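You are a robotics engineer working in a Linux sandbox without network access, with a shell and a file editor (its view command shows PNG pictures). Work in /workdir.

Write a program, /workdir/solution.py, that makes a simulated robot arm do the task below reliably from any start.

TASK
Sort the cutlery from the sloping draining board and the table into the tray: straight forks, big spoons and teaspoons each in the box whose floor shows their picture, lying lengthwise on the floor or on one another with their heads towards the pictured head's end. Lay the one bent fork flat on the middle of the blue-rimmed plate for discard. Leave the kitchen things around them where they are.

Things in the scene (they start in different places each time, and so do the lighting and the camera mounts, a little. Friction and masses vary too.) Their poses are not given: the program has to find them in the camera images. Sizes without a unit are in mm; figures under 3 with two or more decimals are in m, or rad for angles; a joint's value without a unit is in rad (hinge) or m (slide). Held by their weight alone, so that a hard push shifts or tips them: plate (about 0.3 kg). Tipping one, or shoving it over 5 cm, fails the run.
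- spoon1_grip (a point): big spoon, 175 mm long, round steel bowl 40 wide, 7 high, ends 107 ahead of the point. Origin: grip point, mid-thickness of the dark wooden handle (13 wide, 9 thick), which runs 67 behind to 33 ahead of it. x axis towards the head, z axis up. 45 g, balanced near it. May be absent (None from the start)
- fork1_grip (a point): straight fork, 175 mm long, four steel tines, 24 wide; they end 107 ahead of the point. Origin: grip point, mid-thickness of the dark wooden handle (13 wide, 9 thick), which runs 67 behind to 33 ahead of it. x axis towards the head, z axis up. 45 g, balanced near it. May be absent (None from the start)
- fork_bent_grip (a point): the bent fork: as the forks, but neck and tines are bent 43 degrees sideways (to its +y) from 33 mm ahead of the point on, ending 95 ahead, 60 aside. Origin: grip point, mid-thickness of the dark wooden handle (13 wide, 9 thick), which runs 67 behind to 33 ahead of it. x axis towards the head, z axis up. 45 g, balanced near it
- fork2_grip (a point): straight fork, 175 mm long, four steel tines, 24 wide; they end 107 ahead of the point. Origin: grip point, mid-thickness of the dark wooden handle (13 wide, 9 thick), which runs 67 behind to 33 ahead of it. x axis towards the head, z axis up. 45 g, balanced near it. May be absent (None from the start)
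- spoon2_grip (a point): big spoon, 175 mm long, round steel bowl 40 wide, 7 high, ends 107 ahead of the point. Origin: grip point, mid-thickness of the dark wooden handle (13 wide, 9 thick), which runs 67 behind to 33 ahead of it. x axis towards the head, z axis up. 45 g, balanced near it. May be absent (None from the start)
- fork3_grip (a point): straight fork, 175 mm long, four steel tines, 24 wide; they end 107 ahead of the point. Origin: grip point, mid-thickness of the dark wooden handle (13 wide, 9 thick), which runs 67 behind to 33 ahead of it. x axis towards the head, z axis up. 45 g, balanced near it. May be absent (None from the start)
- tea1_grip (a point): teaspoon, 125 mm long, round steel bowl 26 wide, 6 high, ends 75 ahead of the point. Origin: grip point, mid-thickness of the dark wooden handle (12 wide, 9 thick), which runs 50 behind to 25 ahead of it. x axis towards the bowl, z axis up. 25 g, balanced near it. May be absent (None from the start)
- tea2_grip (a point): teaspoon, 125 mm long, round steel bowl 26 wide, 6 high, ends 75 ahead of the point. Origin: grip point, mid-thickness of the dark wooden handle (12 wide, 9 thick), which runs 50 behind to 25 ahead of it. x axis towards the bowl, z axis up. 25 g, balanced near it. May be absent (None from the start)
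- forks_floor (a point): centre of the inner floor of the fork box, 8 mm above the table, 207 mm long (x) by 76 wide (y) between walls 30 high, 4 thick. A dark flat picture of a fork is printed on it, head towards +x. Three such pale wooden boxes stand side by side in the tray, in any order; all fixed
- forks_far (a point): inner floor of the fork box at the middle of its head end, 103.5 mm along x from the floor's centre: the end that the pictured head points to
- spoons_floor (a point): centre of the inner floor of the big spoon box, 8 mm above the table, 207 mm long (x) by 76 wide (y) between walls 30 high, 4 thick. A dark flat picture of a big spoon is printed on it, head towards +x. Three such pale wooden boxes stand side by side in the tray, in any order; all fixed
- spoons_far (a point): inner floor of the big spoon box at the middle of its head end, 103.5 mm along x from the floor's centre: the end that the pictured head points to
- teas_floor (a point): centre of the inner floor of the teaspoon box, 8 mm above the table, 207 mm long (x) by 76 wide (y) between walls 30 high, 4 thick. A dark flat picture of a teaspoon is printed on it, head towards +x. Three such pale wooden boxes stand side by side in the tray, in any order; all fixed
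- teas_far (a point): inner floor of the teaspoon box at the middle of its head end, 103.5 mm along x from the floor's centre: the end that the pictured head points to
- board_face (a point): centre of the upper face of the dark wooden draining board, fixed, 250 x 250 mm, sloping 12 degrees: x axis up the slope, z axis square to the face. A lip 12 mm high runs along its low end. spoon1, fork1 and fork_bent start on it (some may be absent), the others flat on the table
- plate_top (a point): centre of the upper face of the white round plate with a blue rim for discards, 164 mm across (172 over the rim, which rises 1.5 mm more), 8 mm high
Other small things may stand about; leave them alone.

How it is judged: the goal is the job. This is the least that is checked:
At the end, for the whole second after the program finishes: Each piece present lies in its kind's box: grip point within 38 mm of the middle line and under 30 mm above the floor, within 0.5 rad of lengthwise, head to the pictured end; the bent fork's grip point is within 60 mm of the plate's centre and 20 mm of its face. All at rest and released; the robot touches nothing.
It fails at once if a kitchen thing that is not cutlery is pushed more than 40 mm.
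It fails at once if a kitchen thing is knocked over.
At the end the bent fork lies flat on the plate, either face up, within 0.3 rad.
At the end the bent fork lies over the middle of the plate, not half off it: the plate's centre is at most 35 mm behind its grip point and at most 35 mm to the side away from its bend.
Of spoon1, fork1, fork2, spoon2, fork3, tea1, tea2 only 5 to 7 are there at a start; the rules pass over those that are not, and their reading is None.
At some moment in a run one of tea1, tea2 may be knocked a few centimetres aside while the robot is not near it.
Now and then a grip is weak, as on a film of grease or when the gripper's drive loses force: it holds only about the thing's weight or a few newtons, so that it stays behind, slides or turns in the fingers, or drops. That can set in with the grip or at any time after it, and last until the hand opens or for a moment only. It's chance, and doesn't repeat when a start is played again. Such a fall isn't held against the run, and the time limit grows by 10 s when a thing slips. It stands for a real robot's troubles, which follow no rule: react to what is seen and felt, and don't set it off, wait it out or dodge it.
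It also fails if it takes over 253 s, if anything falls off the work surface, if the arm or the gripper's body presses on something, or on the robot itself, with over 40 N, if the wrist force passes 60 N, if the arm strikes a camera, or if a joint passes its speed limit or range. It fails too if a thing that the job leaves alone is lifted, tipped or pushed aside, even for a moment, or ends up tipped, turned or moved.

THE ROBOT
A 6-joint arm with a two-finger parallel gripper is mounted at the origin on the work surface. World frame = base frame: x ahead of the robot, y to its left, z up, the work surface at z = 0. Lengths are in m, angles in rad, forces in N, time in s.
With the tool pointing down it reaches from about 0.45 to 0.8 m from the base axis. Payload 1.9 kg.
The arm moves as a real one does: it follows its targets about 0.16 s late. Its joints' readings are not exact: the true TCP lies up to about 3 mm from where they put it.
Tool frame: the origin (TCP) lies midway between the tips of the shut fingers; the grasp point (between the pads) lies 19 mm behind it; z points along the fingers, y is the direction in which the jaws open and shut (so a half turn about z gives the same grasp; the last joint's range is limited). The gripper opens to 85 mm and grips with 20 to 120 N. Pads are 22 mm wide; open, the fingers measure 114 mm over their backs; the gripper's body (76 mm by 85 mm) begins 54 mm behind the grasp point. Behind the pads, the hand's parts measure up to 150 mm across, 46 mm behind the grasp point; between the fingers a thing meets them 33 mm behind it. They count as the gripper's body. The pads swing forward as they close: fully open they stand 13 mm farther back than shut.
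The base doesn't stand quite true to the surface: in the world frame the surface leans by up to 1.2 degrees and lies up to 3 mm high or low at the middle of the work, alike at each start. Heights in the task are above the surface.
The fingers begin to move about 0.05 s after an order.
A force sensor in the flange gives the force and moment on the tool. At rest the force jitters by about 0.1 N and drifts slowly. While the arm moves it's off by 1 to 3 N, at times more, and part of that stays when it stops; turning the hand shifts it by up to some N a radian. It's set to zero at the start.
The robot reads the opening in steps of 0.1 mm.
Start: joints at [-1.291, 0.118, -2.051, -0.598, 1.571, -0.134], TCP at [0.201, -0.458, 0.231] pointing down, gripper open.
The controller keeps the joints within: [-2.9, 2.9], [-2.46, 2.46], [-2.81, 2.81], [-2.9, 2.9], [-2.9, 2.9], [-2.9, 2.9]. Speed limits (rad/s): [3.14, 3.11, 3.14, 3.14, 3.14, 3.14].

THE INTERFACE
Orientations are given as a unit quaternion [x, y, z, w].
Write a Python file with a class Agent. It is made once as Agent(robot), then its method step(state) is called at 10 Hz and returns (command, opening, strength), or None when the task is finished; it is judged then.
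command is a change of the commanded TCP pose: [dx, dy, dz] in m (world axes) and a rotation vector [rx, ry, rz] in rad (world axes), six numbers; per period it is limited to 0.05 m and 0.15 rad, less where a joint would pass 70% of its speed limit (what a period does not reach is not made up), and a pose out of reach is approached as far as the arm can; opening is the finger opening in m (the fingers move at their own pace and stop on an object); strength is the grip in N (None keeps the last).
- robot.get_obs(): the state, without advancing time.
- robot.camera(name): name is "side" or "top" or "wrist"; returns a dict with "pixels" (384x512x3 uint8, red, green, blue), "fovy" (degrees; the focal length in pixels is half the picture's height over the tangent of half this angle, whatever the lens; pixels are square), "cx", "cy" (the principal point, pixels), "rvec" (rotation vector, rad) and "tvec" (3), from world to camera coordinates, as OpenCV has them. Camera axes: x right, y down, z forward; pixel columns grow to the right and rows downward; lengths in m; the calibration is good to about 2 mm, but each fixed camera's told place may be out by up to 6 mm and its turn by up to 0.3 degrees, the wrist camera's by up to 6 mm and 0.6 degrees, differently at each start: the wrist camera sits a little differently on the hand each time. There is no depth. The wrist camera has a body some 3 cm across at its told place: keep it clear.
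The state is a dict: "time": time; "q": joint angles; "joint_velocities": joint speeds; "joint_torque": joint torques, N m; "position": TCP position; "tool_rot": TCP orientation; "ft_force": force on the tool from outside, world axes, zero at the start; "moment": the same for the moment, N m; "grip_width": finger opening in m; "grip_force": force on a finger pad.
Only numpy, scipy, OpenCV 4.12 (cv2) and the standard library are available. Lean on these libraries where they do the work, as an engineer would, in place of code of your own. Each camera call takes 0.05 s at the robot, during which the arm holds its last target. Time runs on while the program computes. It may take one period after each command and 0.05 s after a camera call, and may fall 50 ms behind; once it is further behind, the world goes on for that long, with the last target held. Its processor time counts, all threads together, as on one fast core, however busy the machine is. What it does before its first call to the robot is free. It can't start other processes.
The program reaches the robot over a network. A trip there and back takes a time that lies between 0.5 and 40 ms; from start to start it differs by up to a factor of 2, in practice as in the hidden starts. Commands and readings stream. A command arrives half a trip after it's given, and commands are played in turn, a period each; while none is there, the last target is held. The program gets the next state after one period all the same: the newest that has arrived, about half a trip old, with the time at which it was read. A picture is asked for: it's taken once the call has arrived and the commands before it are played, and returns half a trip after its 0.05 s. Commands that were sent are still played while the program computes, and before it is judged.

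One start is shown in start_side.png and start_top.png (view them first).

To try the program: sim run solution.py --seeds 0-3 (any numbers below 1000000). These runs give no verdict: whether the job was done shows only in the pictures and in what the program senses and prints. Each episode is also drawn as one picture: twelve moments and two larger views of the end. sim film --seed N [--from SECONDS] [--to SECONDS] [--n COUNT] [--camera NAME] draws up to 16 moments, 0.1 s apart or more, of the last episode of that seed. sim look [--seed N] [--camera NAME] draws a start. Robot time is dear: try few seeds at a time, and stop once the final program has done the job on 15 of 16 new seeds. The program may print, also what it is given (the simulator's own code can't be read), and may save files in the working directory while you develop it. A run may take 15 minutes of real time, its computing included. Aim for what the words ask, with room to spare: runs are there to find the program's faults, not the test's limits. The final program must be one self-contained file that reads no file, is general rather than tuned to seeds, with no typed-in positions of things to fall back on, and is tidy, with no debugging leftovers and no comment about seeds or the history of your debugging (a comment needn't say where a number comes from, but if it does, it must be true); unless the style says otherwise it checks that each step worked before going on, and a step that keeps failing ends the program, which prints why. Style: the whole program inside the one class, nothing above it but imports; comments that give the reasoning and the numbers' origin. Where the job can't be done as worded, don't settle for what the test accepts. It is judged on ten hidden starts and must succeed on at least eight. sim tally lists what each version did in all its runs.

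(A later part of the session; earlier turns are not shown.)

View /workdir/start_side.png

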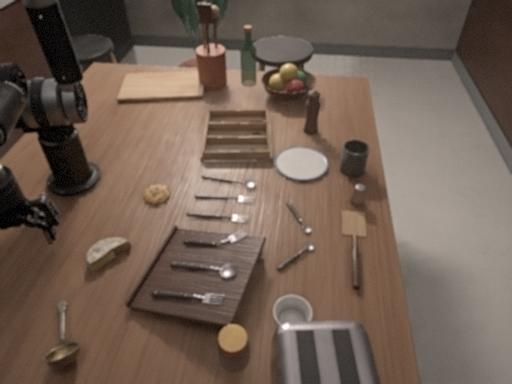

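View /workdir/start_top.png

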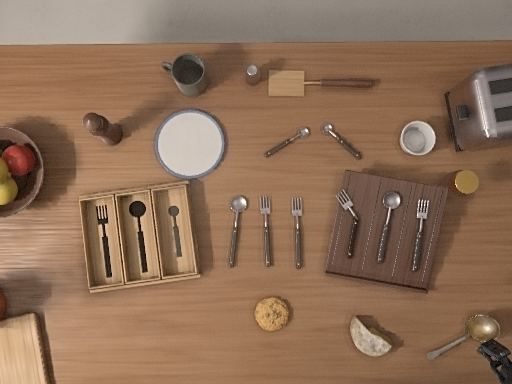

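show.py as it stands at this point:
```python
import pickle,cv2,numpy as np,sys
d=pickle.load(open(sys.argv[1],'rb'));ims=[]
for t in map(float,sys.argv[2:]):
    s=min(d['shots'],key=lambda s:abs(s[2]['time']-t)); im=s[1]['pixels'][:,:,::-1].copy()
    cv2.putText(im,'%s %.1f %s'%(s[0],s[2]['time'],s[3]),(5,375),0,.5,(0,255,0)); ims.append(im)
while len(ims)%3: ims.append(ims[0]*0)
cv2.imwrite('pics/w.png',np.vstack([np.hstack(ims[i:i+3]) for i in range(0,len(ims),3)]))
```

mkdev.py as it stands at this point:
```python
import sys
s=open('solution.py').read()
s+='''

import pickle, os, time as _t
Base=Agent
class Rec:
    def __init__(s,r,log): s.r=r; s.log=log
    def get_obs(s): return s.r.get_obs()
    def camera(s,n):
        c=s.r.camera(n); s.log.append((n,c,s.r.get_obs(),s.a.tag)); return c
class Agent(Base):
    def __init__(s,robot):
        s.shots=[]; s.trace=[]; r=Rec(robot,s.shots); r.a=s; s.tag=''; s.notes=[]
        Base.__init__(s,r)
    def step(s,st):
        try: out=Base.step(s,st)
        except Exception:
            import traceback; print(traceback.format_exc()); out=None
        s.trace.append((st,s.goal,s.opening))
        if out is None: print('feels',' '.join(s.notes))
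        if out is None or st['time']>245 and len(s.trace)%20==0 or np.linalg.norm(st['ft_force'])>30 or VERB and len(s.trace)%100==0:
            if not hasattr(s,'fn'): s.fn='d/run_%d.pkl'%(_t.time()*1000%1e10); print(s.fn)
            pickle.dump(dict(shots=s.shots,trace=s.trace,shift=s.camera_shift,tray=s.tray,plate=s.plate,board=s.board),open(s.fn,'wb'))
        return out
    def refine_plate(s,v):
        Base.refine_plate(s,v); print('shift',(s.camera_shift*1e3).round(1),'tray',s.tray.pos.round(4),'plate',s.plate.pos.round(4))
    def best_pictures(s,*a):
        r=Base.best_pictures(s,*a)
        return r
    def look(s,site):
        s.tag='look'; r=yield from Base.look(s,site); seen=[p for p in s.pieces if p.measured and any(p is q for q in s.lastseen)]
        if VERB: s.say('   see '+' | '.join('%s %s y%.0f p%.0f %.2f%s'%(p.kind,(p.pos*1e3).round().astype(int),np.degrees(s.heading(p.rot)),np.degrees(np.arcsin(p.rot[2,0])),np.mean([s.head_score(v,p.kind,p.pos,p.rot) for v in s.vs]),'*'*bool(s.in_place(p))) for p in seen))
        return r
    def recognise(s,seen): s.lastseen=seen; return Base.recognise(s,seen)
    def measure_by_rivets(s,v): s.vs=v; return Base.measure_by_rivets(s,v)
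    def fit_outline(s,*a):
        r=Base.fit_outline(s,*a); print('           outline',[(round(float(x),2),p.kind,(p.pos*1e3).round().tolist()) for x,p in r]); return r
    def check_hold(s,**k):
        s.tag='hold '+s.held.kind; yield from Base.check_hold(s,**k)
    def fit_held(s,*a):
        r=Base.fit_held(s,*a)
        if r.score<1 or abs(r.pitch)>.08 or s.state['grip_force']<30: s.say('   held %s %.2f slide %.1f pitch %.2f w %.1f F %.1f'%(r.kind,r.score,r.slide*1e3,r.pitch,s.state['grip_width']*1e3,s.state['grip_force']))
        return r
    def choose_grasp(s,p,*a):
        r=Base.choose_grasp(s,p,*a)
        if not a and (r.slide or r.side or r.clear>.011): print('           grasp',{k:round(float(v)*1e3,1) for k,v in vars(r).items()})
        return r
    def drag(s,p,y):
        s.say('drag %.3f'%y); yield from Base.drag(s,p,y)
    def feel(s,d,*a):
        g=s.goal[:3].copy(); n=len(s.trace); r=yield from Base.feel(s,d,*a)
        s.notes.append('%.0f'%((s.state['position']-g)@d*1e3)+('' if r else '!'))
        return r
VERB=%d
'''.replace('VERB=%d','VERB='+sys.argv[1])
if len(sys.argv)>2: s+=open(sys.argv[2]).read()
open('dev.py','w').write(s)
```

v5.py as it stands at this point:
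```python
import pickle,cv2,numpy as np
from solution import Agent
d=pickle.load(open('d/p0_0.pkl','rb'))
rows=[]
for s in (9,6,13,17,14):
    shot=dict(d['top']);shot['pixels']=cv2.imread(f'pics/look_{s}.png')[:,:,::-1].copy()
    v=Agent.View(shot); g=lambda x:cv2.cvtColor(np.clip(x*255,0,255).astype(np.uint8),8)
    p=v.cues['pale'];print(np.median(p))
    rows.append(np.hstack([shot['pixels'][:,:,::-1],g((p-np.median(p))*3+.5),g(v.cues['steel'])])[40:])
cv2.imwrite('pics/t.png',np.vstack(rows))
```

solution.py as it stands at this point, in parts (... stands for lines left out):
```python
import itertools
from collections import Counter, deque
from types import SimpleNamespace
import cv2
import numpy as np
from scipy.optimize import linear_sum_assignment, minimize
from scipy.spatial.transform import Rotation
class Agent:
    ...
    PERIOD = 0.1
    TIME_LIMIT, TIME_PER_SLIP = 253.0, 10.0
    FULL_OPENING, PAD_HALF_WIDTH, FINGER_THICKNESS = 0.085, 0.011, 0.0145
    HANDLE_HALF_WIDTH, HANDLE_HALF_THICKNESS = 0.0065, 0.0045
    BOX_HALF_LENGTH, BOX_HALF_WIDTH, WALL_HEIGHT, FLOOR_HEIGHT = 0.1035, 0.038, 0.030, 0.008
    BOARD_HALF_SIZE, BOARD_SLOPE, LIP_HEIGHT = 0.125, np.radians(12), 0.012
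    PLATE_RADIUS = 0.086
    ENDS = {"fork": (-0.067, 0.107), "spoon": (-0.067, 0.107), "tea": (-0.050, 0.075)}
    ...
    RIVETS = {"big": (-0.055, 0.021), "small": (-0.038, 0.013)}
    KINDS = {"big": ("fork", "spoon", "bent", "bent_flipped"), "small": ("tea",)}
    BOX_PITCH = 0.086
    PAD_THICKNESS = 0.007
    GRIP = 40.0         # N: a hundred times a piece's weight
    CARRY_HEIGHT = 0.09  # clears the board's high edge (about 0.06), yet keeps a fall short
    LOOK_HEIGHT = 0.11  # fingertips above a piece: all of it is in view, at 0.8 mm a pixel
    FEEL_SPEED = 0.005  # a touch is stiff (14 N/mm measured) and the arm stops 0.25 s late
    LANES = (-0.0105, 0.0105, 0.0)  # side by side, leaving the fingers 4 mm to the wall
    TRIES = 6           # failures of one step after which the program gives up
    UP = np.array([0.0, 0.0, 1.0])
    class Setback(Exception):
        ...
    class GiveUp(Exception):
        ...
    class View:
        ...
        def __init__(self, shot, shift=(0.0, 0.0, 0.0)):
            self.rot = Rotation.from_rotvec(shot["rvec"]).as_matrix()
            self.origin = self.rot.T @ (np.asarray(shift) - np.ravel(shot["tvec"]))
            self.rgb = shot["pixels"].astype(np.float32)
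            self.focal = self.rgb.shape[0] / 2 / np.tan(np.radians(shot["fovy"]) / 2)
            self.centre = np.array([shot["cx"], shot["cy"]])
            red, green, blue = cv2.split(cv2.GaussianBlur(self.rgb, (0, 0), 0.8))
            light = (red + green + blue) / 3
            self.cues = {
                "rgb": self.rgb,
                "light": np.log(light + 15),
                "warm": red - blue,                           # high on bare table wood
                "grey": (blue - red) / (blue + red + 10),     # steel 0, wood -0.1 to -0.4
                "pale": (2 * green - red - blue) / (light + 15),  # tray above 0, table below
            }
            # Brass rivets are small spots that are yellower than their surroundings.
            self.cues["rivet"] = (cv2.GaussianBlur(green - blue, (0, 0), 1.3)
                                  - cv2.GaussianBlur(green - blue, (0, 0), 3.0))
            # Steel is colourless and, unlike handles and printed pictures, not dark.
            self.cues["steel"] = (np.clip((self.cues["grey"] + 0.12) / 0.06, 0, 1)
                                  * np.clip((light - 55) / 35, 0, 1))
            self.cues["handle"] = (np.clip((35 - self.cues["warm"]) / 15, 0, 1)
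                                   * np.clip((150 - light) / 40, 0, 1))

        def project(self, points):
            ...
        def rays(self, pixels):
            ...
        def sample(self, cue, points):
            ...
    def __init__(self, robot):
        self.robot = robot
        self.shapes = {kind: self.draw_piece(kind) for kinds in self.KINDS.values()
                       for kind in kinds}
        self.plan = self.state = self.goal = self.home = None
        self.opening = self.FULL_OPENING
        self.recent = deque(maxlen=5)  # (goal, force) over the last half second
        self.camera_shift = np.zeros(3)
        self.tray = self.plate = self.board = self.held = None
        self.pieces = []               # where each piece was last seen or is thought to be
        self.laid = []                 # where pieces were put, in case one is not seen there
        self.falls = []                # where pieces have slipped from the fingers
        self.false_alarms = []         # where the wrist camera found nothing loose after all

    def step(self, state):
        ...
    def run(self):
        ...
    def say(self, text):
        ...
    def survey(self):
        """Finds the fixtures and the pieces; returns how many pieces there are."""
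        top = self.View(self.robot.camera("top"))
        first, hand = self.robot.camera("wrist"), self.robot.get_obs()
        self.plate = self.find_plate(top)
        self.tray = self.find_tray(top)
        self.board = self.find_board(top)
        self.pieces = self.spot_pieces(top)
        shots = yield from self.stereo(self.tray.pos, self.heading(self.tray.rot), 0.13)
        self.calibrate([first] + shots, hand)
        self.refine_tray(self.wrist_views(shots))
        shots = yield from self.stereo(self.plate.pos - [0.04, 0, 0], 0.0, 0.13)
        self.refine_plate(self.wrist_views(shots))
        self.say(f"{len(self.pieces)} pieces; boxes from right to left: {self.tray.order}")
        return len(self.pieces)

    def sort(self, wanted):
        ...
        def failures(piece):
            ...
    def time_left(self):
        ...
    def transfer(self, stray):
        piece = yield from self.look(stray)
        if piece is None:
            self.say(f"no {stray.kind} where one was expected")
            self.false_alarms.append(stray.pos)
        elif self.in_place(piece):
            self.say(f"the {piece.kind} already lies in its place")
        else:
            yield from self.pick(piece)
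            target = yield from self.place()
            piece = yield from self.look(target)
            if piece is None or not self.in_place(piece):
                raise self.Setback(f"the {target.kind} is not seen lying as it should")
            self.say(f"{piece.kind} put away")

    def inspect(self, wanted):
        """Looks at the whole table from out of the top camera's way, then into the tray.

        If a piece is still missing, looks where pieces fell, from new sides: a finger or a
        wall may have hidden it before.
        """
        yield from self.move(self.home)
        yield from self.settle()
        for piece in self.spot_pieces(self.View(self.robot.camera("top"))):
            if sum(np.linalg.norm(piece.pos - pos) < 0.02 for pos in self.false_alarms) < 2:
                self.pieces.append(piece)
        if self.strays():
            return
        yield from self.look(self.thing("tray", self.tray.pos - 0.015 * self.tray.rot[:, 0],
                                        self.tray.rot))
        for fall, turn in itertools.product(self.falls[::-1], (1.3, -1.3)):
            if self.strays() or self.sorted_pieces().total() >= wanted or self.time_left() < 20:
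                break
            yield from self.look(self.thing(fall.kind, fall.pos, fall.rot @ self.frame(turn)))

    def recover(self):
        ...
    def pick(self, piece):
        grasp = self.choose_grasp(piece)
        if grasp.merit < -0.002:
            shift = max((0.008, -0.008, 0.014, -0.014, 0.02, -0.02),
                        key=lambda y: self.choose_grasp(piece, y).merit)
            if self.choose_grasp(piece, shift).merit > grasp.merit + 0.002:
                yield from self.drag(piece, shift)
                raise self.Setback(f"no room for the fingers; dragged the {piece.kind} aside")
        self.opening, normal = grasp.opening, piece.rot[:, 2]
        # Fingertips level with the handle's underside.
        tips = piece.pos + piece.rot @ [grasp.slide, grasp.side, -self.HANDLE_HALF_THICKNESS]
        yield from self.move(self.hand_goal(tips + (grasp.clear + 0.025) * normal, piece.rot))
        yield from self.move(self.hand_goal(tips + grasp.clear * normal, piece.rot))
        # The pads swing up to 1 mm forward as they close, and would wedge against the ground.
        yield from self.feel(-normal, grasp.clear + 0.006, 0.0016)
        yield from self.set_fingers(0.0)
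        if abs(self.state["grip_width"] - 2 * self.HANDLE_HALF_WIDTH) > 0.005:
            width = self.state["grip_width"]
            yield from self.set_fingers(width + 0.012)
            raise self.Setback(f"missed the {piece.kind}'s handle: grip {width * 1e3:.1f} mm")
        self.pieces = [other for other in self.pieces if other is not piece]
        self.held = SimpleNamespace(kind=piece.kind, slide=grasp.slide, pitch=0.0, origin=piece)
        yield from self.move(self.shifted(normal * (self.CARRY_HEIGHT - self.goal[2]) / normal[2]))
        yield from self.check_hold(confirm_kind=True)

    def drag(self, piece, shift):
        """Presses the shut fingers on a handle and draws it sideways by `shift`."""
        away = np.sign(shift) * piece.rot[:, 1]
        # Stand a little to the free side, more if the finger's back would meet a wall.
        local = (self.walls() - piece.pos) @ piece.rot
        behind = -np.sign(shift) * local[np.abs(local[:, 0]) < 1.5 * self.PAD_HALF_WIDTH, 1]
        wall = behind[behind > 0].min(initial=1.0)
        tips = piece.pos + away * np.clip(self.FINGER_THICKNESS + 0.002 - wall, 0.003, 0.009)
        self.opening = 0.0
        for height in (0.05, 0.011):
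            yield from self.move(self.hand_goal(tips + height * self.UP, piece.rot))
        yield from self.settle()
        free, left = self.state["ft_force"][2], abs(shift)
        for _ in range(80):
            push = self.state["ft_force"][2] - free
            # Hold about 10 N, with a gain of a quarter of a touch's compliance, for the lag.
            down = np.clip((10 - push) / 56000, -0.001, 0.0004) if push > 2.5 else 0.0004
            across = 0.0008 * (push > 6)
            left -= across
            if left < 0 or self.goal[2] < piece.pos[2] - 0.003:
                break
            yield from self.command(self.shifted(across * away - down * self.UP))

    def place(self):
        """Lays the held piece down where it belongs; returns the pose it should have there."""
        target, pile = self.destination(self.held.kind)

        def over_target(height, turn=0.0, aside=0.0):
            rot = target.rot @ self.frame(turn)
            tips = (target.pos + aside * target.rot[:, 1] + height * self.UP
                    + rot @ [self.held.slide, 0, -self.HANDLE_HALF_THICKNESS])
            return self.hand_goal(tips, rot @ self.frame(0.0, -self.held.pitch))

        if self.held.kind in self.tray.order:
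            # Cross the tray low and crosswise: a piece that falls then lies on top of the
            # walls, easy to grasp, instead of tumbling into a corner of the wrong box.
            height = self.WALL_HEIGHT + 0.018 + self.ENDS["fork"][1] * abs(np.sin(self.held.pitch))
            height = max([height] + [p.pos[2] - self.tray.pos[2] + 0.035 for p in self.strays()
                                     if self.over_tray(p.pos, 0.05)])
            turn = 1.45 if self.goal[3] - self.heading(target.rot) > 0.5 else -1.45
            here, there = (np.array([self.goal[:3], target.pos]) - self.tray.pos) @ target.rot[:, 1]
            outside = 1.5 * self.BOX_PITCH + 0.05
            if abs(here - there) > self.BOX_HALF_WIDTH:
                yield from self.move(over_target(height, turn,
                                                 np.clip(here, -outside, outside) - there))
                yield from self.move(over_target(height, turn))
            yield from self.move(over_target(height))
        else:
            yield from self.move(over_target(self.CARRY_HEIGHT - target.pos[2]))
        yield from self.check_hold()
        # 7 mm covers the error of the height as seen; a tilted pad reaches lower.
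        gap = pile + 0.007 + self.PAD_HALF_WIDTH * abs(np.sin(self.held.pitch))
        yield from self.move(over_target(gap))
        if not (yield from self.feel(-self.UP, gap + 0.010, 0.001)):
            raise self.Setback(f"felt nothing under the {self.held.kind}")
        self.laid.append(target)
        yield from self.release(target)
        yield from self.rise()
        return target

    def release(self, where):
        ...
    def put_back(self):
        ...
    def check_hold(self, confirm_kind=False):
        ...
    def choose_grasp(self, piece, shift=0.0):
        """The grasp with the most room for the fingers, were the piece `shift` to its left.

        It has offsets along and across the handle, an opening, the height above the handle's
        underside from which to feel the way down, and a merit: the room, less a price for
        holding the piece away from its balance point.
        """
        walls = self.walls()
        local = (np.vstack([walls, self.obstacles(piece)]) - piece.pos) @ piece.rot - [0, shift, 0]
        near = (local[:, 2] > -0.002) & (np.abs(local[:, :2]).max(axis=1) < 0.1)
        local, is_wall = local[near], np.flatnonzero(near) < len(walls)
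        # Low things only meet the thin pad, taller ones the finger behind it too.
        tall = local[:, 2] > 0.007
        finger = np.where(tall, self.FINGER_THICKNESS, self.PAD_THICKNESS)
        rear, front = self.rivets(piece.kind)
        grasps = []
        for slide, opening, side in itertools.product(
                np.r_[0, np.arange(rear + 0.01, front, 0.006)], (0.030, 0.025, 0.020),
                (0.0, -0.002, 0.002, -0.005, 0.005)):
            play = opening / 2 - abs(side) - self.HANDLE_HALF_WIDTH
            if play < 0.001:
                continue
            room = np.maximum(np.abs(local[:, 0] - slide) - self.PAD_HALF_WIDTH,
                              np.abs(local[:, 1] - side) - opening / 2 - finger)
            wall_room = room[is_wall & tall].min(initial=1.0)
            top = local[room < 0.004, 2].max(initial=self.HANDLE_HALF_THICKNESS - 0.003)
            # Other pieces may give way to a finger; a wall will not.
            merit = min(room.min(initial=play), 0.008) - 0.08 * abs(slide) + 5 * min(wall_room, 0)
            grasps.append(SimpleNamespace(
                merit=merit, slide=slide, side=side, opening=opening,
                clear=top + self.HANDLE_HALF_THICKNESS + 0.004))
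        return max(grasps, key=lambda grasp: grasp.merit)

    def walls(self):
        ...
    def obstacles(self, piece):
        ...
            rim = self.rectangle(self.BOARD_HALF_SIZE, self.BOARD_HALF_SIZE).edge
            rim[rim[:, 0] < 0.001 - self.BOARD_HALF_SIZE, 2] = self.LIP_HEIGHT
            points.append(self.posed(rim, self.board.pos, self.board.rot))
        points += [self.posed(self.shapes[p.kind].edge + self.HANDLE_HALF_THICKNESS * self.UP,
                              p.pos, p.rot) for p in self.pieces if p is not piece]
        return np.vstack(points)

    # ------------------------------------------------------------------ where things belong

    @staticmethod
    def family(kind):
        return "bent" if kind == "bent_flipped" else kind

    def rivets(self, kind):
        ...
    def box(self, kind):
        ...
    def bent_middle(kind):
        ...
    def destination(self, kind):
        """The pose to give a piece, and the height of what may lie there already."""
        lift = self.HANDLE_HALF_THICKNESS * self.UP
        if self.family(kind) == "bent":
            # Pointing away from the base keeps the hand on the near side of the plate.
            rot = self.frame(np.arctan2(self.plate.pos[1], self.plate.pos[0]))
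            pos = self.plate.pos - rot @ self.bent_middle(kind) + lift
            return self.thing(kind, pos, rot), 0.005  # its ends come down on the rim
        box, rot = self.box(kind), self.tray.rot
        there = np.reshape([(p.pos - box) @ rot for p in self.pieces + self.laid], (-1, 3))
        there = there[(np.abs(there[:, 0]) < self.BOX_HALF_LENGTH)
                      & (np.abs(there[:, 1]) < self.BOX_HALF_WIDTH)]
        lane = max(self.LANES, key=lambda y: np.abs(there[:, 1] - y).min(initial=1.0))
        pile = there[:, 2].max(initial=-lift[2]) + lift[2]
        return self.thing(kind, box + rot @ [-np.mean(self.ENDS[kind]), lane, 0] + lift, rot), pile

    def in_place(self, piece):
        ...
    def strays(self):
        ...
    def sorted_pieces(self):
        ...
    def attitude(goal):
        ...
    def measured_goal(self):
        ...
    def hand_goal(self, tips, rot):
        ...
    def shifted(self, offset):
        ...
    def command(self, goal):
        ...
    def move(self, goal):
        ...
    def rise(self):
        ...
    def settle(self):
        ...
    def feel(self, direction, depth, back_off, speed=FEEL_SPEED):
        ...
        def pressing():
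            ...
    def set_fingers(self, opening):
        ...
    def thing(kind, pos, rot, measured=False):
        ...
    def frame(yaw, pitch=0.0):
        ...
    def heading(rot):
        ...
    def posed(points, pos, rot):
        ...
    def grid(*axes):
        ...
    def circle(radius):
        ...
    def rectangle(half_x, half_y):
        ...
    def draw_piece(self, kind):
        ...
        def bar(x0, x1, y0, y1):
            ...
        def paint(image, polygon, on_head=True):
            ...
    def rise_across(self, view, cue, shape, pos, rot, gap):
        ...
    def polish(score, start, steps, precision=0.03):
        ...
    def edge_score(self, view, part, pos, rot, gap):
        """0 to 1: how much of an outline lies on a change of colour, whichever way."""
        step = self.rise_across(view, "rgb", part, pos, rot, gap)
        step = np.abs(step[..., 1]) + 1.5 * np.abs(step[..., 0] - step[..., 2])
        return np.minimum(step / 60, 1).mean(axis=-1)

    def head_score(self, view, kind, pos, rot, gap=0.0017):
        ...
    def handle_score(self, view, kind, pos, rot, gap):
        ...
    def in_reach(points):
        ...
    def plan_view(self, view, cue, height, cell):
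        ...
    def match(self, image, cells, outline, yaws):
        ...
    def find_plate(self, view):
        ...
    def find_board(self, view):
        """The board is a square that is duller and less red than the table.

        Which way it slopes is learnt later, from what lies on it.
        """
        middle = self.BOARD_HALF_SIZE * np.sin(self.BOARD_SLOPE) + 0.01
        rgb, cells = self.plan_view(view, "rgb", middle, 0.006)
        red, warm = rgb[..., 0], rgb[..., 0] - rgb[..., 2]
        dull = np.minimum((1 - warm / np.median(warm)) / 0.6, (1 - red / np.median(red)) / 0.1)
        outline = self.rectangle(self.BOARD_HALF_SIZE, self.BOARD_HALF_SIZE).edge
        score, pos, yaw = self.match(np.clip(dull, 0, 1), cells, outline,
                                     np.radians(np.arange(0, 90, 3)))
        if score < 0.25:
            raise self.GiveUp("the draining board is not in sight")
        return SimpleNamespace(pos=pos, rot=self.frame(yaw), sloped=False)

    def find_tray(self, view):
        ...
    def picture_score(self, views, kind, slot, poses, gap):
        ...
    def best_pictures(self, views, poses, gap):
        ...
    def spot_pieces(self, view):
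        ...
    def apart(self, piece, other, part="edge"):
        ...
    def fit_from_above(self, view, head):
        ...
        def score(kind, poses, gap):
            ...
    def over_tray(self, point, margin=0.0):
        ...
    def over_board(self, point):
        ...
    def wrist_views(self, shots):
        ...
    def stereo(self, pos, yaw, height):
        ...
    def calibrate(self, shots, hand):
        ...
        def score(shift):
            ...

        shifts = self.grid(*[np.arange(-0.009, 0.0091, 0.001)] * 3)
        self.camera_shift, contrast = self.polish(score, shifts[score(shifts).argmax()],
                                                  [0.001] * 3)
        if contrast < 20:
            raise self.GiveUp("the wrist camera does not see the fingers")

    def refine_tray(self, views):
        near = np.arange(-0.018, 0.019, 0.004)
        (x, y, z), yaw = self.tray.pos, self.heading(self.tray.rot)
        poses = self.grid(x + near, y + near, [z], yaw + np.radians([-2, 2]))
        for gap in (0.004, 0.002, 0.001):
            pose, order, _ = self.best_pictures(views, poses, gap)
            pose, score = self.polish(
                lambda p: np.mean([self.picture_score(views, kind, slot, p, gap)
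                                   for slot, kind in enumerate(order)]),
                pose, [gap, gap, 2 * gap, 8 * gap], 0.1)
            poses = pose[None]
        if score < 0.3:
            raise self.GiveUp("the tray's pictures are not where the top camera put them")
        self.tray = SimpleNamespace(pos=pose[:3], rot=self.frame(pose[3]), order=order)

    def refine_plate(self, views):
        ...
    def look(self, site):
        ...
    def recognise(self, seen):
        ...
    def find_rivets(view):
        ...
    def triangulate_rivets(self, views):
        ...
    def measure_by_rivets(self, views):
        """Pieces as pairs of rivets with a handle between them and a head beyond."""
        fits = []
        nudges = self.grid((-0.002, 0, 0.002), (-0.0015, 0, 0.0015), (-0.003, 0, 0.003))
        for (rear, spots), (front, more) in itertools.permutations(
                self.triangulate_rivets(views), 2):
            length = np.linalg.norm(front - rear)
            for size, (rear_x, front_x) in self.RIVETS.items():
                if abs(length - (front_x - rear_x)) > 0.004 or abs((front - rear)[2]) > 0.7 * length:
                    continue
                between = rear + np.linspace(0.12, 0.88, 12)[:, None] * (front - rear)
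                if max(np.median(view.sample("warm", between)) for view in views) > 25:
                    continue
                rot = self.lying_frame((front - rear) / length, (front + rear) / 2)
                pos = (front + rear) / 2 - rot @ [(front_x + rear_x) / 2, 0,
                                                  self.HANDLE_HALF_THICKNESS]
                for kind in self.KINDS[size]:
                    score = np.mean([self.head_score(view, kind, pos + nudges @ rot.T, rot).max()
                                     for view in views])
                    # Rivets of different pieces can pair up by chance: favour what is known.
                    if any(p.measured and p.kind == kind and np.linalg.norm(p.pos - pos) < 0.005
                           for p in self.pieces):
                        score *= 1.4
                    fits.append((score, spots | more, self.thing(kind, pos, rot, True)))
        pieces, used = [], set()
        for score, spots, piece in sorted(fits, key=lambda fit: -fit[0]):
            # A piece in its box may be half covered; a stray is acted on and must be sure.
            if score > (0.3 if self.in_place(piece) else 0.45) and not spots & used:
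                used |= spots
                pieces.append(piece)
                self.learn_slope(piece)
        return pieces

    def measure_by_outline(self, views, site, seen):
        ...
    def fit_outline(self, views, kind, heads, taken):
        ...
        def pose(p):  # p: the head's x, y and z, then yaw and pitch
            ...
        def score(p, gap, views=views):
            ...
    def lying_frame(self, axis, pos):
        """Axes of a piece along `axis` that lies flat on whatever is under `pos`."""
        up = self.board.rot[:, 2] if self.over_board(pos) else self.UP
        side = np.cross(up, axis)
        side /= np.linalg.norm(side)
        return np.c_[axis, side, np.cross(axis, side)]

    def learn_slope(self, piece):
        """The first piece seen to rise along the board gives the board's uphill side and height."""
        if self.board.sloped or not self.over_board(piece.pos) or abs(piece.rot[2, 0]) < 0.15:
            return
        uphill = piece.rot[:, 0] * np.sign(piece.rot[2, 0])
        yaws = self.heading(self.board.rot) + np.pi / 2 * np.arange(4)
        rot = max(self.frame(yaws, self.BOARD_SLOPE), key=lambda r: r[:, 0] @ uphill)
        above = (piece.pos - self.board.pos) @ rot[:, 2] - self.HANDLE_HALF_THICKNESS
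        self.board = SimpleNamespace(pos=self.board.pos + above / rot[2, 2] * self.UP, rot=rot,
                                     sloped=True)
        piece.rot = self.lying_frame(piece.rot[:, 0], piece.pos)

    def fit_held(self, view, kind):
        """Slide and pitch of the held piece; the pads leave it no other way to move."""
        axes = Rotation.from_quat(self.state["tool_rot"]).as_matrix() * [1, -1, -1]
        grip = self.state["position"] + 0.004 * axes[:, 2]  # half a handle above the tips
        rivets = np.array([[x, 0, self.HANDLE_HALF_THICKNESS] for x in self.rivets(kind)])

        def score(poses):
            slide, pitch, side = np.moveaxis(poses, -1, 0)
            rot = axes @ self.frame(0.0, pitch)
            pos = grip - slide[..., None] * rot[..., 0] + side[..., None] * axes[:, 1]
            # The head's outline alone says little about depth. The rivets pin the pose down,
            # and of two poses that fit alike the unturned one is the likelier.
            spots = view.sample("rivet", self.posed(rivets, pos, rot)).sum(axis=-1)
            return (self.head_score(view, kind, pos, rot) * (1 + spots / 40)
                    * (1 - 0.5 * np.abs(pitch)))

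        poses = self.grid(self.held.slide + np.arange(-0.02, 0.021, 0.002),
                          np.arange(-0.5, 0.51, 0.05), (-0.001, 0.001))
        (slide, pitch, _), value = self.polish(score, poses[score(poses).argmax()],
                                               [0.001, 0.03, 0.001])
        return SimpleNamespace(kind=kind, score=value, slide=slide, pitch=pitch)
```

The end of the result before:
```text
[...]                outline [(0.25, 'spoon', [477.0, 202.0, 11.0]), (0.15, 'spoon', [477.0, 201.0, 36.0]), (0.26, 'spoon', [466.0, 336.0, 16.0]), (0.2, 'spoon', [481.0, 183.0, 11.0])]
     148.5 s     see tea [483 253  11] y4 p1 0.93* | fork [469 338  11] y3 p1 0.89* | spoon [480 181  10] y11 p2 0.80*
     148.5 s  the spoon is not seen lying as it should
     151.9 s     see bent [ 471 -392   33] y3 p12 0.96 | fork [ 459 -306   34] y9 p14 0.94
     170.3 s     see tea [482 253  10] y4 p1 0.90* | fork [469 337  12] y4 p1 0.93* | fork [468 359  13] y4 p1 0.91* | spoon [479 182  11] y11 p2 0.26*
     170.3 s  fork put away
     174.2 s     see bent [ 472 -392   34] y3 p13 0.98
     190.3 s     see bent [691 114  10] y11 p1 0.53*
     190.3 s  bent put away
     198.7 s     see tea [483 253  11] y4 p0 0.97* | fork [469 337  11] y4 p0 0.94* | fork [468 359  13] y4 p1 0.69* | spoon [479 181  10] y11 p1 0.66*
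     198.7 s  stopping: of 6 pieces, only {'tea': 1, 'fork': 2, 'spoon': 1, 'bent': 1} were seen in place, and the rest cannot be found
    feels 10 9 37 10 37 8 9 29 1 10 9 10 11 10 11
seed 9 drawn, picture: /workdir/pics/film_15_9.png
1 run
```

```bash
cd /workdir; python3 show.py d/run_9220971261.pkl 24.4 39 108.4 117.8 127.8 141 147.4 148.3 198.6
```

View /workdir/pics/w.png

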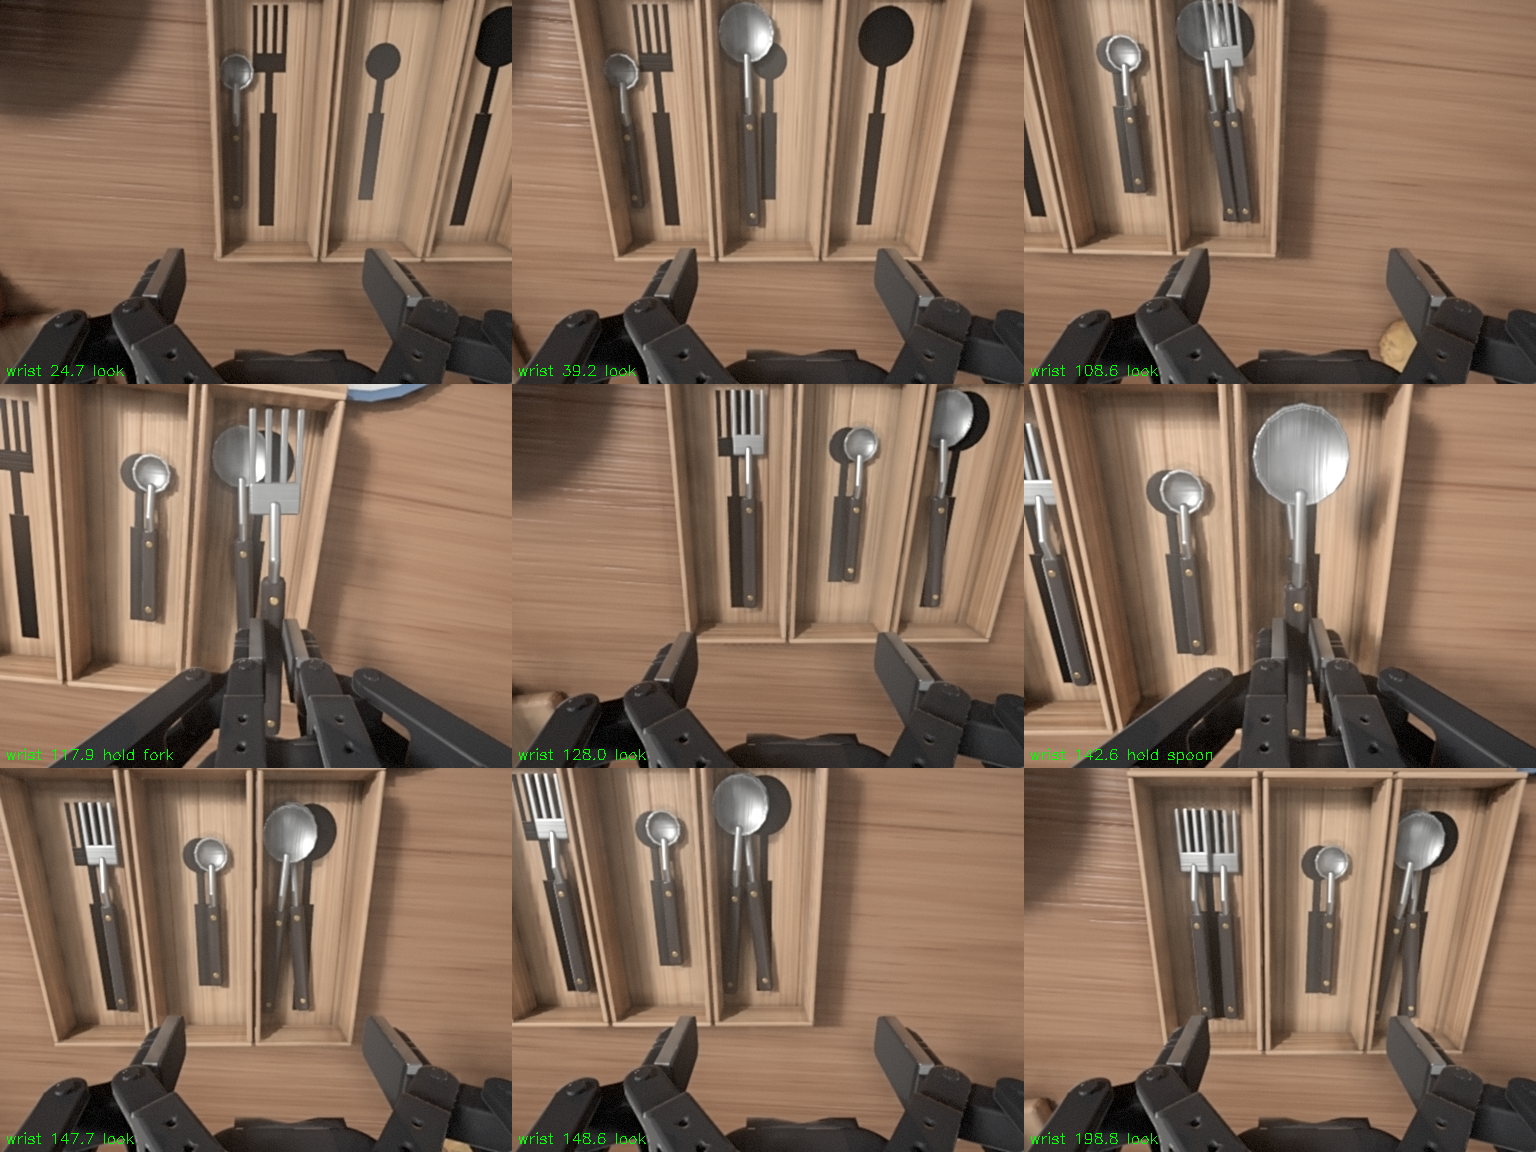

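```bash
cd /workdir; python3 - <<'E'
s=open('solution.py').read()
def rep(a,b):
    global s
    assert a in s,a
    s=s.replace(a,b)
def between(a,b,new):
    global s
    i=s.index(a); j=s.index(b,i); s=s[:i]+new+s[j:]
between("        shots = yield from self.stereo(self.tray.pos","        self.say(f\"{len(self.pieces)} pieces",'''        of_board = yield from self.stereo(self.board.pos, 0.0, 0.17)
        of_tray = yield from self.stereo(self.tray.pos, self.heading(self.tray.rot), 0.13)
        of_plate = yield from self.stereo(self.plate.pos - [0.03, 0, 0], 0.0, 0.14)
        self.calibrate([first] + of_tray + of_plate, hand)
        self.refine_board(self.wrist_views(of_board))
        self.refine_tray(self.wrist_views(of_tray))
        self.refine_plate(self.wrist_views(of_plate))
''')
rep('''        """The board is a square that is duller and less red than the table.

        Which way it slopes is learnt later, from what lies on it.
        """''','''        """The board is a square that is duller and less red than the table."""''')
rep("return SimpleNamespace(pos=pos, rot=self.frame(yaw), sloped=False)",'return self.thing("board", pos, self.frame(yaw))')
rep("    def refine_tray(self",'''    def refine_board(self, views):
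        """Fits the board's rim with each side in turn as the high one; perspective tells which."""
        rim = self.rectangle(self.BOARD_HALF_SIZE, self.BOARD_HALF_SIZE)

        def score(pose, gap):
            rot = self.frame(pose[3], self.BOARD_SLOPE)
            steps = [self.rise_across(view, "warm", rim, pose[:3], rot, gap) for view in views]
            return np.tanh(np.array(steps) / 30).mean()

        fits = []
        for side in range(4):
            pose = np.r_[self.board.pos, self.heading(self.board.rot) + side * np.pi / 2]
            for gap in (0.015, 0.005, 0.002):
                pose, value = self.polish(lambda p: score(p, gap), pose,
                                          np.array([0.5, 0.5, 0.5, 4]) * gap, 0.1)
            fits.append((value, pose))
        value, pose = max(fits, key=lambda fit: fit[0])
        if value < 0.3:
            raise self.GiveUp("the draining board is not where the top camera put it")
        self.board = self.thing("board", pose[:3], self.frame(pose[3], self.BOARD_SLOPE))

    def refine_tray(self''')
between("    def learn_slope","    def fit_held","")
rep("                self.learn_slope(piece)\n","")
between("    def drag(self","        yield from self.settle()\n        free, left",'''    def drag(self, piece, shift):
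        """Presses the shut fingers on a handle and draws it sideways by `shift`."""
        away = np.sign(shift) * piece.rot[:, 1]
        # Stand a little to the free side, with the hand turned so as to clear what is fixed.
        stances, fixed = [], self.fixed_points()
        for turn, offset in itertools.product((0.0, 0.8, -0.8, 1.57, -1.57), (0.003, 0.006, 0.009)):
            rot = self.frame(self.heading(piece.rot) + turn)
            tips = piece.pos + offset * away + self.HANDLE_HALF_THICKNESS * self.UP
            room = self.room((fixed - tips) @ rot, 0.0).min()
            stances.append((min(room, 0.003) - 0.1 * offset - 0.0005 * abs(turn), room, tips, rot))
        _, room, tips, rot = max(stances, key=lambda stance: stance[0])
        if room < 0:
            raise self.Setback(f"the hand cannot get at the {piece.kind}")
        self.opening = 0.0
        for height in (0.07, 0.007):
            yield from self.move(self.hand_goal(tips + height * self.UP, rot))
''')
rep("for _ in range(80):\n            push","for _ in range(120):\n            push")
rep('''            shift = max((0.008, -0.008, 0.014, -0.014, 0.02, -0.02),
                        key=lambda y: self.choose_grasp(piece, y).merit)
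''','''            shift = max((0.008, -0.008, 0.014, -0.014, 0.02, -0.02),
                        key=lambda y: self.choose_grasp(piece, y).merit)
''')
between("        walls = self.walls()\n        local","    # ------------------------------------------------------------------ where",'''        underside = piece.pos + piece.rot @ [0, shift, -self.HANDLE_HALF_THICKNESS]
        fixed, loose = ((points - underside) @ piece.rot
                        for points in (self.fixed_points(), self.loose_points(piece)))
        fixed, loose = (p[np.abs(p[:, :2]).max(axis=1) < 0.11] for p in (fixed, loose))
        rear, front = self.rivets(piece.kind)
        grasps = []
        for slide, opening, side in itertools.product(
                np.r_[0, np.arange(rear + 0.01, front, 0.006)], (0.030, 0.025, 0.020),
                (0.0, -0.002, 0.002, -0.005, 0.005)):
            play = opening / 2 - abs(side) - self.HANDLE_HALF_WIDTH
            if play < 0.001:
                continue
            points = np.vstack([fixed, loose]) - [slide, side, 0]
            room = self.room(points, opening)
            # Other pieces may give way to a finger; what is fixed will not.
            merit = (min(room.min(initial=play), 0.008) - 0.08 * abs(slide)
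                     + 5 * room[:len(fixed)].min(initial=0.0))
            # Feel the way from above whatever is close, and from above the handle at least.
            clear = points[room < 0.003, 2].max(initial=0.005) + 0.005
            grasps.append(SimpleNamespace(merit=merit, slide=slide, side=side, opening=opening,
                                          clear=clear))
        return max(grasps, key=lambda grasp: grasp.merit)

    def room(self, points, opening):
        """How far sideways each point is from the hand, in axes with z up from the fingertips.

        The hand widens upwards. Past the pads and the fingers' backs come the joints that
        make the open hand 150 mm across, then the links to the body; heights as estimated.
        """
        height = points[:, 2]
        along = np.interp(height, [0.033, 0.040, 0.068, 0.070],
                          [self.PAD_HALF_WIDTH, 0.020, 0.020, 0.038])
        across = np.interp(height, [0.011, 0.012, 0.033, 0.044, 0.087],
                           [self.PAD_THICKNESS, self.FINGER_THICKNESS, self.FINGER_THICKNESS,
                            0.0325, 0.055])
        room = np.maximum(np.abs(points[:, 0]) - along, np.abs(points[:, 1]) - opening / 2 - across)
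        return np.where(height > 0.004, room, 1.0)  # lower than that is the ground

    def fixed_points(self):
        """Points along the tops of the boxes' 4 mm walls and of the board's rim and lip."""
        walls = np.vstack([self.rectangle(self.BOX_HALF_LENGTH + t, self.BOX_HALF_WIDTH + t).edge
                           for t in (0.0, 0.004)]) + self.WALL_HEIGHT * self.UP
        rim = self.rectangle(self.BOARD_HALF_SIZE, self.BOARD_HALF_SIZE).edge
        rim[rim[:, 0] < 0.001 - self.BOARD_HALF_SIZE, 2] = self.LIP_HEIGHT
        return np.vstack([self.posed(walls, self.box(kind), self.tray.rot)
                          for kind in self.tray.order]
                         + [self.posed(rim, self.board.pos, self.board.rot)])

    def loose_points(self, piece):
        """Points along the plate's rim and the tops of the other pieces."""
        top = self.HANDLE_HALF_THICKNESS * self.UP
        return np.vstack([self.plate.pos + self.circle(self.PLATE_RADIUS).edge]
                         + [self.posed(self.shapes[p.kind].edge + top, p.pos, p.rot)
                            for p in self.pieces if p is not piece])

''')
rep("self.laid = []                 # where pieces were put, in case one is not seen there","self.unseen = []               # where pieces were put down but then not seen")
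rep("        self.laid.append(target)\n","")
rep("self.pieces + self.laid]","self.pieces + self.unseen]")
rep('''            if piece is None or not self.in_place(piece):
                raise self.Setback(f"the {target.kind} is not seen lying as it should")
''','''            if piece is None:
                self.unseen.append(target)
                raise self.Setback(f"the {target.kind} is not seen where it was put")
            if not self.in_place(piece):
                raise self.Setback(f"the {piece.kind} does not lie as it should")
''')
rep("pile = there[:, 2].max(initial=-lift[2]) + lift[2]","pile = max(there[:, 2].max(), lift[2]) + lift[2] if len(there) else 0.0")
rep("np.clip((light - 55) / 35, 0, 1))","np.clip((light - 45) / 25, 0, 1))")
rep('''                "rgb": self.rgb,
''','''                "rgb": self.rgb,
                "tone": 24 * np.sqrt(self.rgb),               # as rgb, with shadows brought up
''')
rep('''step = self.rise_across(view, "rgb", part''','''step = self.rise_across(view, "tone", part''')
open('solution.py','w').write(s)
s=open('mkdev.py').read()
s=s.replace("'plate',s.plate.pos.round(4))","'plate',s.plate.pos.round(4),'board',s.board.pos.round(3),round(s.heading(s.board.rot),2))")
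open('mkdev.py','w').write(s)
E
python3 t_out.py | cut -c1-200 | grep -v "^   t" | sed 's/np.float64//g'
cat > t_gr.py <<'E'
import pickle,cv2,numpy as np
from solution import Agent
d=pickle.load(open('d/p0_0.pkl','rb'))
for s in [0]+list(range(2,19))+list(range(20,44)):
    shot=dict(d['top'])
    if s: shot['pixels']=cv2.imread(f'pics/look_{s}.png')[:,:,::-1].copy()
    a=Agent(None); v=a.View(shot)
    a.plate=a.find_plate(v);a.tray=a.find_tray(v);a.board=a.find_board(v);a.pieces=a.spot_pieces(v)
    y=a.heading(a.board.rot); a.board.rot=a.frame((y+np.pi/4)%(np.pi/2)-np.pi/4,a.BOARD_SLOPE); a.board.pos[2]=.04
    for p in a.pieces:
        if not a.over_board(p.pos):
            g=a.choose_grasp(p)
            if g.merit<.0075: print(s,p.kind,p.pos.round(2),{k:round(float(v)*1e3,1) for k,v in vars(g).items()})
E
python3 t_gr.py
```

```text
43 tea [('spoon', [475.0, 174.0, 10.0]), ('fork', [476.0, 310.0, 10.0])]
    [(0.15, [221.0, 402.0, 19.0], (0.33)), (0.13, [188.0, 421.0, -1.0], (0.01)), (0.11, [481.0, 205.0, 73.0], (0.0)), (0.07, [176.0, 395.0, 1.0], (0.01))]
69.4 tea []
    [(0.68, [558.0, 273.0, 25.0], (0.29)), (0.41, [493.0, 178.0, 15.0], (0.01)), (0.49, [484.0, 310.0, 13.0], (-0.02)), (0.34, [501.0, 187.0, 40.0], (-0.1))]
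82.1 fork [('spoon', [475.0, 174.0, 10.0]), ('fork', [476.0, 310.0, 10.0])]
    [(0.4, [479.0, 173.0, 9.0], (-0.1)), (0.12, [187.0, 406.0, 18.0], (0.0)), (0.73, [468.0, 278.0, 13.0], (0.08)), (0.11, [208.0, 395.0, 46.0], (0.04))]
95.2 spoon [('spoon', [476.0, 174.0, 9.0]), ('fork', [476.0, 310.0, 10.0])]
    [(0.42, [468.0, 280.0, 9.0], (-0.01)), (0.4, [477.0, 191.0, 2.0], (0.11)), (0.4, [477.0, 197.0, 21.0], (-0.01)), (0.36, [474.0, 193.0, 19.0], (0.19))]
110.2 bent [('tea', [523.0, 313.0, 29.0])]
    [(0.1, [212.0, 446.0, 16.0], (0.0)), (0.23, [513.0, 277.0, -1.0], (-0.01)), (0.09, [342.0, 461.0, 6.0], (-0.02)), (0.19, [489.0, 192.0, 17.0], (0.04))]
    [(0.37, [481.0, 312.0, 20.0], (0.25)), (0.38, [491.0, 312.0, 16.0], (0.04)), (0.25, [499.0, 316.0, 35.0], (0.51)), (0.16, [508.0, 304.0, 39.0], (0.03))]
85.1 bent [('spoon', [446.0, -224.0, 33.0]), ('fork', [436.0, -300.0, 33.0])]
    [(0.46, [437.0, -301.0, 29.0], (0.15)), (0.35, [449.0, -223.0, 31.0], (0.1)), (0.09, [300.0, -381.0, 36.0], (-0.03)), (0.3, [449.0, -222.0, 29.0], (0.32))]
    [(0.51, [446.0, -222.0, 32.0], (0.17)), (0.51, [447.0, -223.0, 31.0], (0.16)), (0.22, [437.0, -300.0, 32.0], (0.18)), (0.22, [433.0, -300.0, 31.0], (0.27))]
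    [(0.78, [439.0, -378.0, 33.0], (0.19)), (0.09, [263.0, -54.0, 3.0], (-0.01)), (0.66, [436.0, -377.0, 34.0], (0.13)), (0.07, [417.0, -300.0, 28.0], (-0.0))]
    [(0.09, [144.0, -47.0, 16.0], (0.01)), (0.07, [355.0, -320.0, 18.0], (0.0)), (0.06, [157.0, -103.0, 23.0], (-0.01)), (0.12, [442.0, -303.0, 21.0], (0.04))]
    [(0.48, [448.0, -301.0, 34.0], (0.16)), (0.24, [479.0, -233.0, 36.0], (-0.01)), (0.14, [146.0, -49.0, -6.0], (0.12)), (0.31, [454.0, -293.0, 65.0], (0.03))]
156 bent []
    [(0.23, [678.0, 144.0, 10.0], (0.13)), (0.1, [489.0, 382.0, -3.0], (0.05)), (0.07, [482.0, 367.0, -4.0], (0.2)), (0.14, [591.0, 197.0, 71.0], (-0.12))]
    [(0.24, [682.0, 144.0, 3.0], (0.02)), (0.16, [590.0, 199.0, 59.0], (0.11)), (0.11, [592.0, 242.0, 50.0], (0.04)), (0.06, [639.0, 67.0, 17.0], (0.02))]
    [(0.5, [688.0, 146.0, 11.0], (0.02)), (0.49, [685.0, 144.0, 8.0], (0.08)), (0.46, [687.0, 145.0, 19.0], (0.18)), (0.1, [503.0, 382.0, -1.0], (0.06))]
    [(0.14, [624.0, 233.0, 76.0], (-0.01)), (0.16, [720.0, 162.0, 9.0], (0.0)), (0.11, [457.0, 301.0, 13.0], (-0.12)), (0.12, [762.0, 122.0, 6.0], (-0.16))]
    [(0.14, [481.0, 363.0, 1.0], (0.02)), (0.22, [675.0, 143.0, 14.0], (0.03)), (0.27, [484.0, 318.0, -7.0], (0.49)), (0.22, [672.0, 140.0, 11.0], (0.03))]
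123.2 spoon [('fork', [435.0, -392.0, 32.0])]
    [(0.22, [453.0, -237.0, 31.0], (0.23)), (0.16, [255.0, -84.0, 64.0], (0.06)), (0.11, [249.0, -92.0, 68.0], (0.12)), (0.2, [451.0, -236.0, 40.0], (0.24))]
    [(0.38, [452.0, -240.0, 37.0], (0.18)), (0.16, [223.0, -72.0, 52.0], (0.06)), (0.15, [172.0, -440.0, 34.0], (-0.14)), (0.18, [146.0, -110.0, 20.0], (-0.15))
    [(0.65, [442.0, -316.0, 32.0], (0.21)), (0.19, [538.0, -495.0, 9.0], (0.13)), (0.09, [456.0, -247.0, 30.0], (0.01)), (0.07, [324.0, -108.0, 7.0], (0.0))]
    [(0.17, [292.0, -29.0, 45.0], (-0.0)), (0.13, [290.0, -35.0, 55.0], (-0.08)), (0.14, [260.0, -7.0, 17.0], (-0.15)), (0.12, [321.0, -71.0, 76.0], (-0.07))]
    [(0.23, [459.0, -236.0, 43.0], (-0.07)), (0.1, [324.0, -62.0, 43.0], (0.19)), (0.24, [440.0, -397.0, 28.0], (-0.0)), (0.2, [526.0, -451.0, 48.0], (0.03))]
40.6 fork [('tea', [658.0, -25.0, -1.0])]
    [(0.7, [577.0, 24.0, -8.0], (0.08)), (0.22, [616.0, 239.0, -3.0], (-0.0)), (0.21, [765.0, 97.0, -41.0], (0.37)), (0.29, [460.0, -103.0, -16.0], (0.23))]
    [(0.63, [454.0, -100.0, -2.0], (0.02)), (0.22, [616.0, 247.0, 1.0], (0.06)), (0.18, [756.0, 100.0, -42.0], (0.36)), (0.15, [476.0, -141.0, 43.0], (-0.44))]
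    [(0.28, [615.0, 176.0, 5.0], (0.05)), (0.07, [450.0, 141.0, -5.0], (0.09)), (0.06, [492.0, -103.0, 23.0], (0.3)), (0.06, [480.0, -111.0, 7.0], (0.27))]
    [(0.11, [450.0, 144.0, 36.0], (-0.17)), (0.1, [444.0, 148.0, 30.0], (-0.46)), (0.09, [478.0, -134.0, 3.0], (0.13)), (0.08, [420.0, 98.0, -7.0], (0.13))]
    [(0.64, [585.0, 24.0, -3.0], (0.0)), (0.29, [619.0, 206.0, 21.0], (-0.01)), (0.26, [494.0, -93.0, 30.0], (-0.02)), (0.23, [750.0, 93.0, -28.0], (0.36))]
177.3 spoon [('tea', [466.0, 274.0, 9.0]), ('tea', [467.0, 300.0, 10.0]), ('fork', [447.0, 367.0, 18.0]), ('fork', [448.0, 356.0, 10.0]), ('fork', [446.0, 381.0, 11.0]), ('spoon', [468.0, 208.0, 11.0]
    [(0.31, [471.0, 193.0, 12.0], (0.03)), (0.28, [441.0, 356.0, 2.0], (0.22)), (0.28, [441.0, 376.0, 14.0], (0.19)), (0.18, [446.0, 283.0, -28.0], (0.41))]
177.3 fork [('tea', [466.0, 274.0, 9.0]), ('tea', [467.0, 300.0, 10.0]), ('fork', [447.0, 367.0, 18.0]), ('fork', [448.0, 356.0, 10.0]), ('fork', [446.0, 381.0, 11.0]), ('spoon', [468.0, 208.0, 11.0])
    [(0.27, [448.0, 374.0, 18.0], (0.31)), (0.27, [448.0, 365.0, 27.0], (0.29)), (0.15, [189.0, 175.0, 12.0], (-0.1)), (0.25, [448.0, 372.0, 15.0], (-0.05))]
177.3 tea [('tea', [466.0, 274.0, 9.0]), ('tea', [467.0, 300.0, 10.0]), ('fork', [447.0, 367.0, 18.0]), ('fork', [448.0, 356.0, 10.0]), ('fork', [446.0, 381.0, 11.0]), ('spoon', [468.0, 208.0, 11.0])]
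    [(0.46, [467.0, 274.0, 4.0], (-0.18)), (0.26, [461.0, 374.0, 19.0], (0.03)), (0.19, [206.0, 176.0, 3.0], (0.0)), (0.3, [472.0, 281.0, 0.0], (0.02))]
0 tea [ 0.68 -0.21  0.  ] {'merit': 6.5, 'slide': 0.0, 'side': 2.0, 'opening': 30.0, 'clear': 10.0}
3 tea [ 0.68 -0.25  0.  ] {'merit': 4.7, 'slide': 8.0, 'side': 0.0, 'opening': 30.0, 'clear': 10.0}
11 tea [ 0.67 -0.26  0.  ] {'merit': 2.2, 'slide': 8.0, 'side': 5.0, 'opening': 30.0, 'clear': 71.0}
17 tea [ 0.68 -0.27  0.  ] {'merit': 6.0, 'slide': 8.0, 'side': 0.0, 'opening': 30.0, 'clear': 10.0}
18 tea [ 0.69 -0.23  0.  ] {'merit': 7.4, 'slide': 8.0, 'side': 0.0, 'opening': 30.0, 'clear': 10.0}
20 tea [ 0.66 -0.24  0.  ] {'merit': 3.4, 'slide': 8.0, 'side': -2.0, 'opening': 25.0, 'clear': 10.0}
24 tea [ 0.68 -0.23  0.  ] {'merit': -4.8, 'slide': 8.0, 'side': 5.0, 'opening': 25.0, 'clear': 71.0}
27 spoon [ 0.48 -0.11  0.  ] {'merit': 6.6, 'slide': -9.0, 'side': 0.0, 'opening': 30.0, 'clear': 10.0}
42 tea [ 0.69 -0.22  0.  ] {'merit': 7.5, 'slide': 0.0, 'side': 0.0, 'opening': 30.0, 'clear': 10.0}
```

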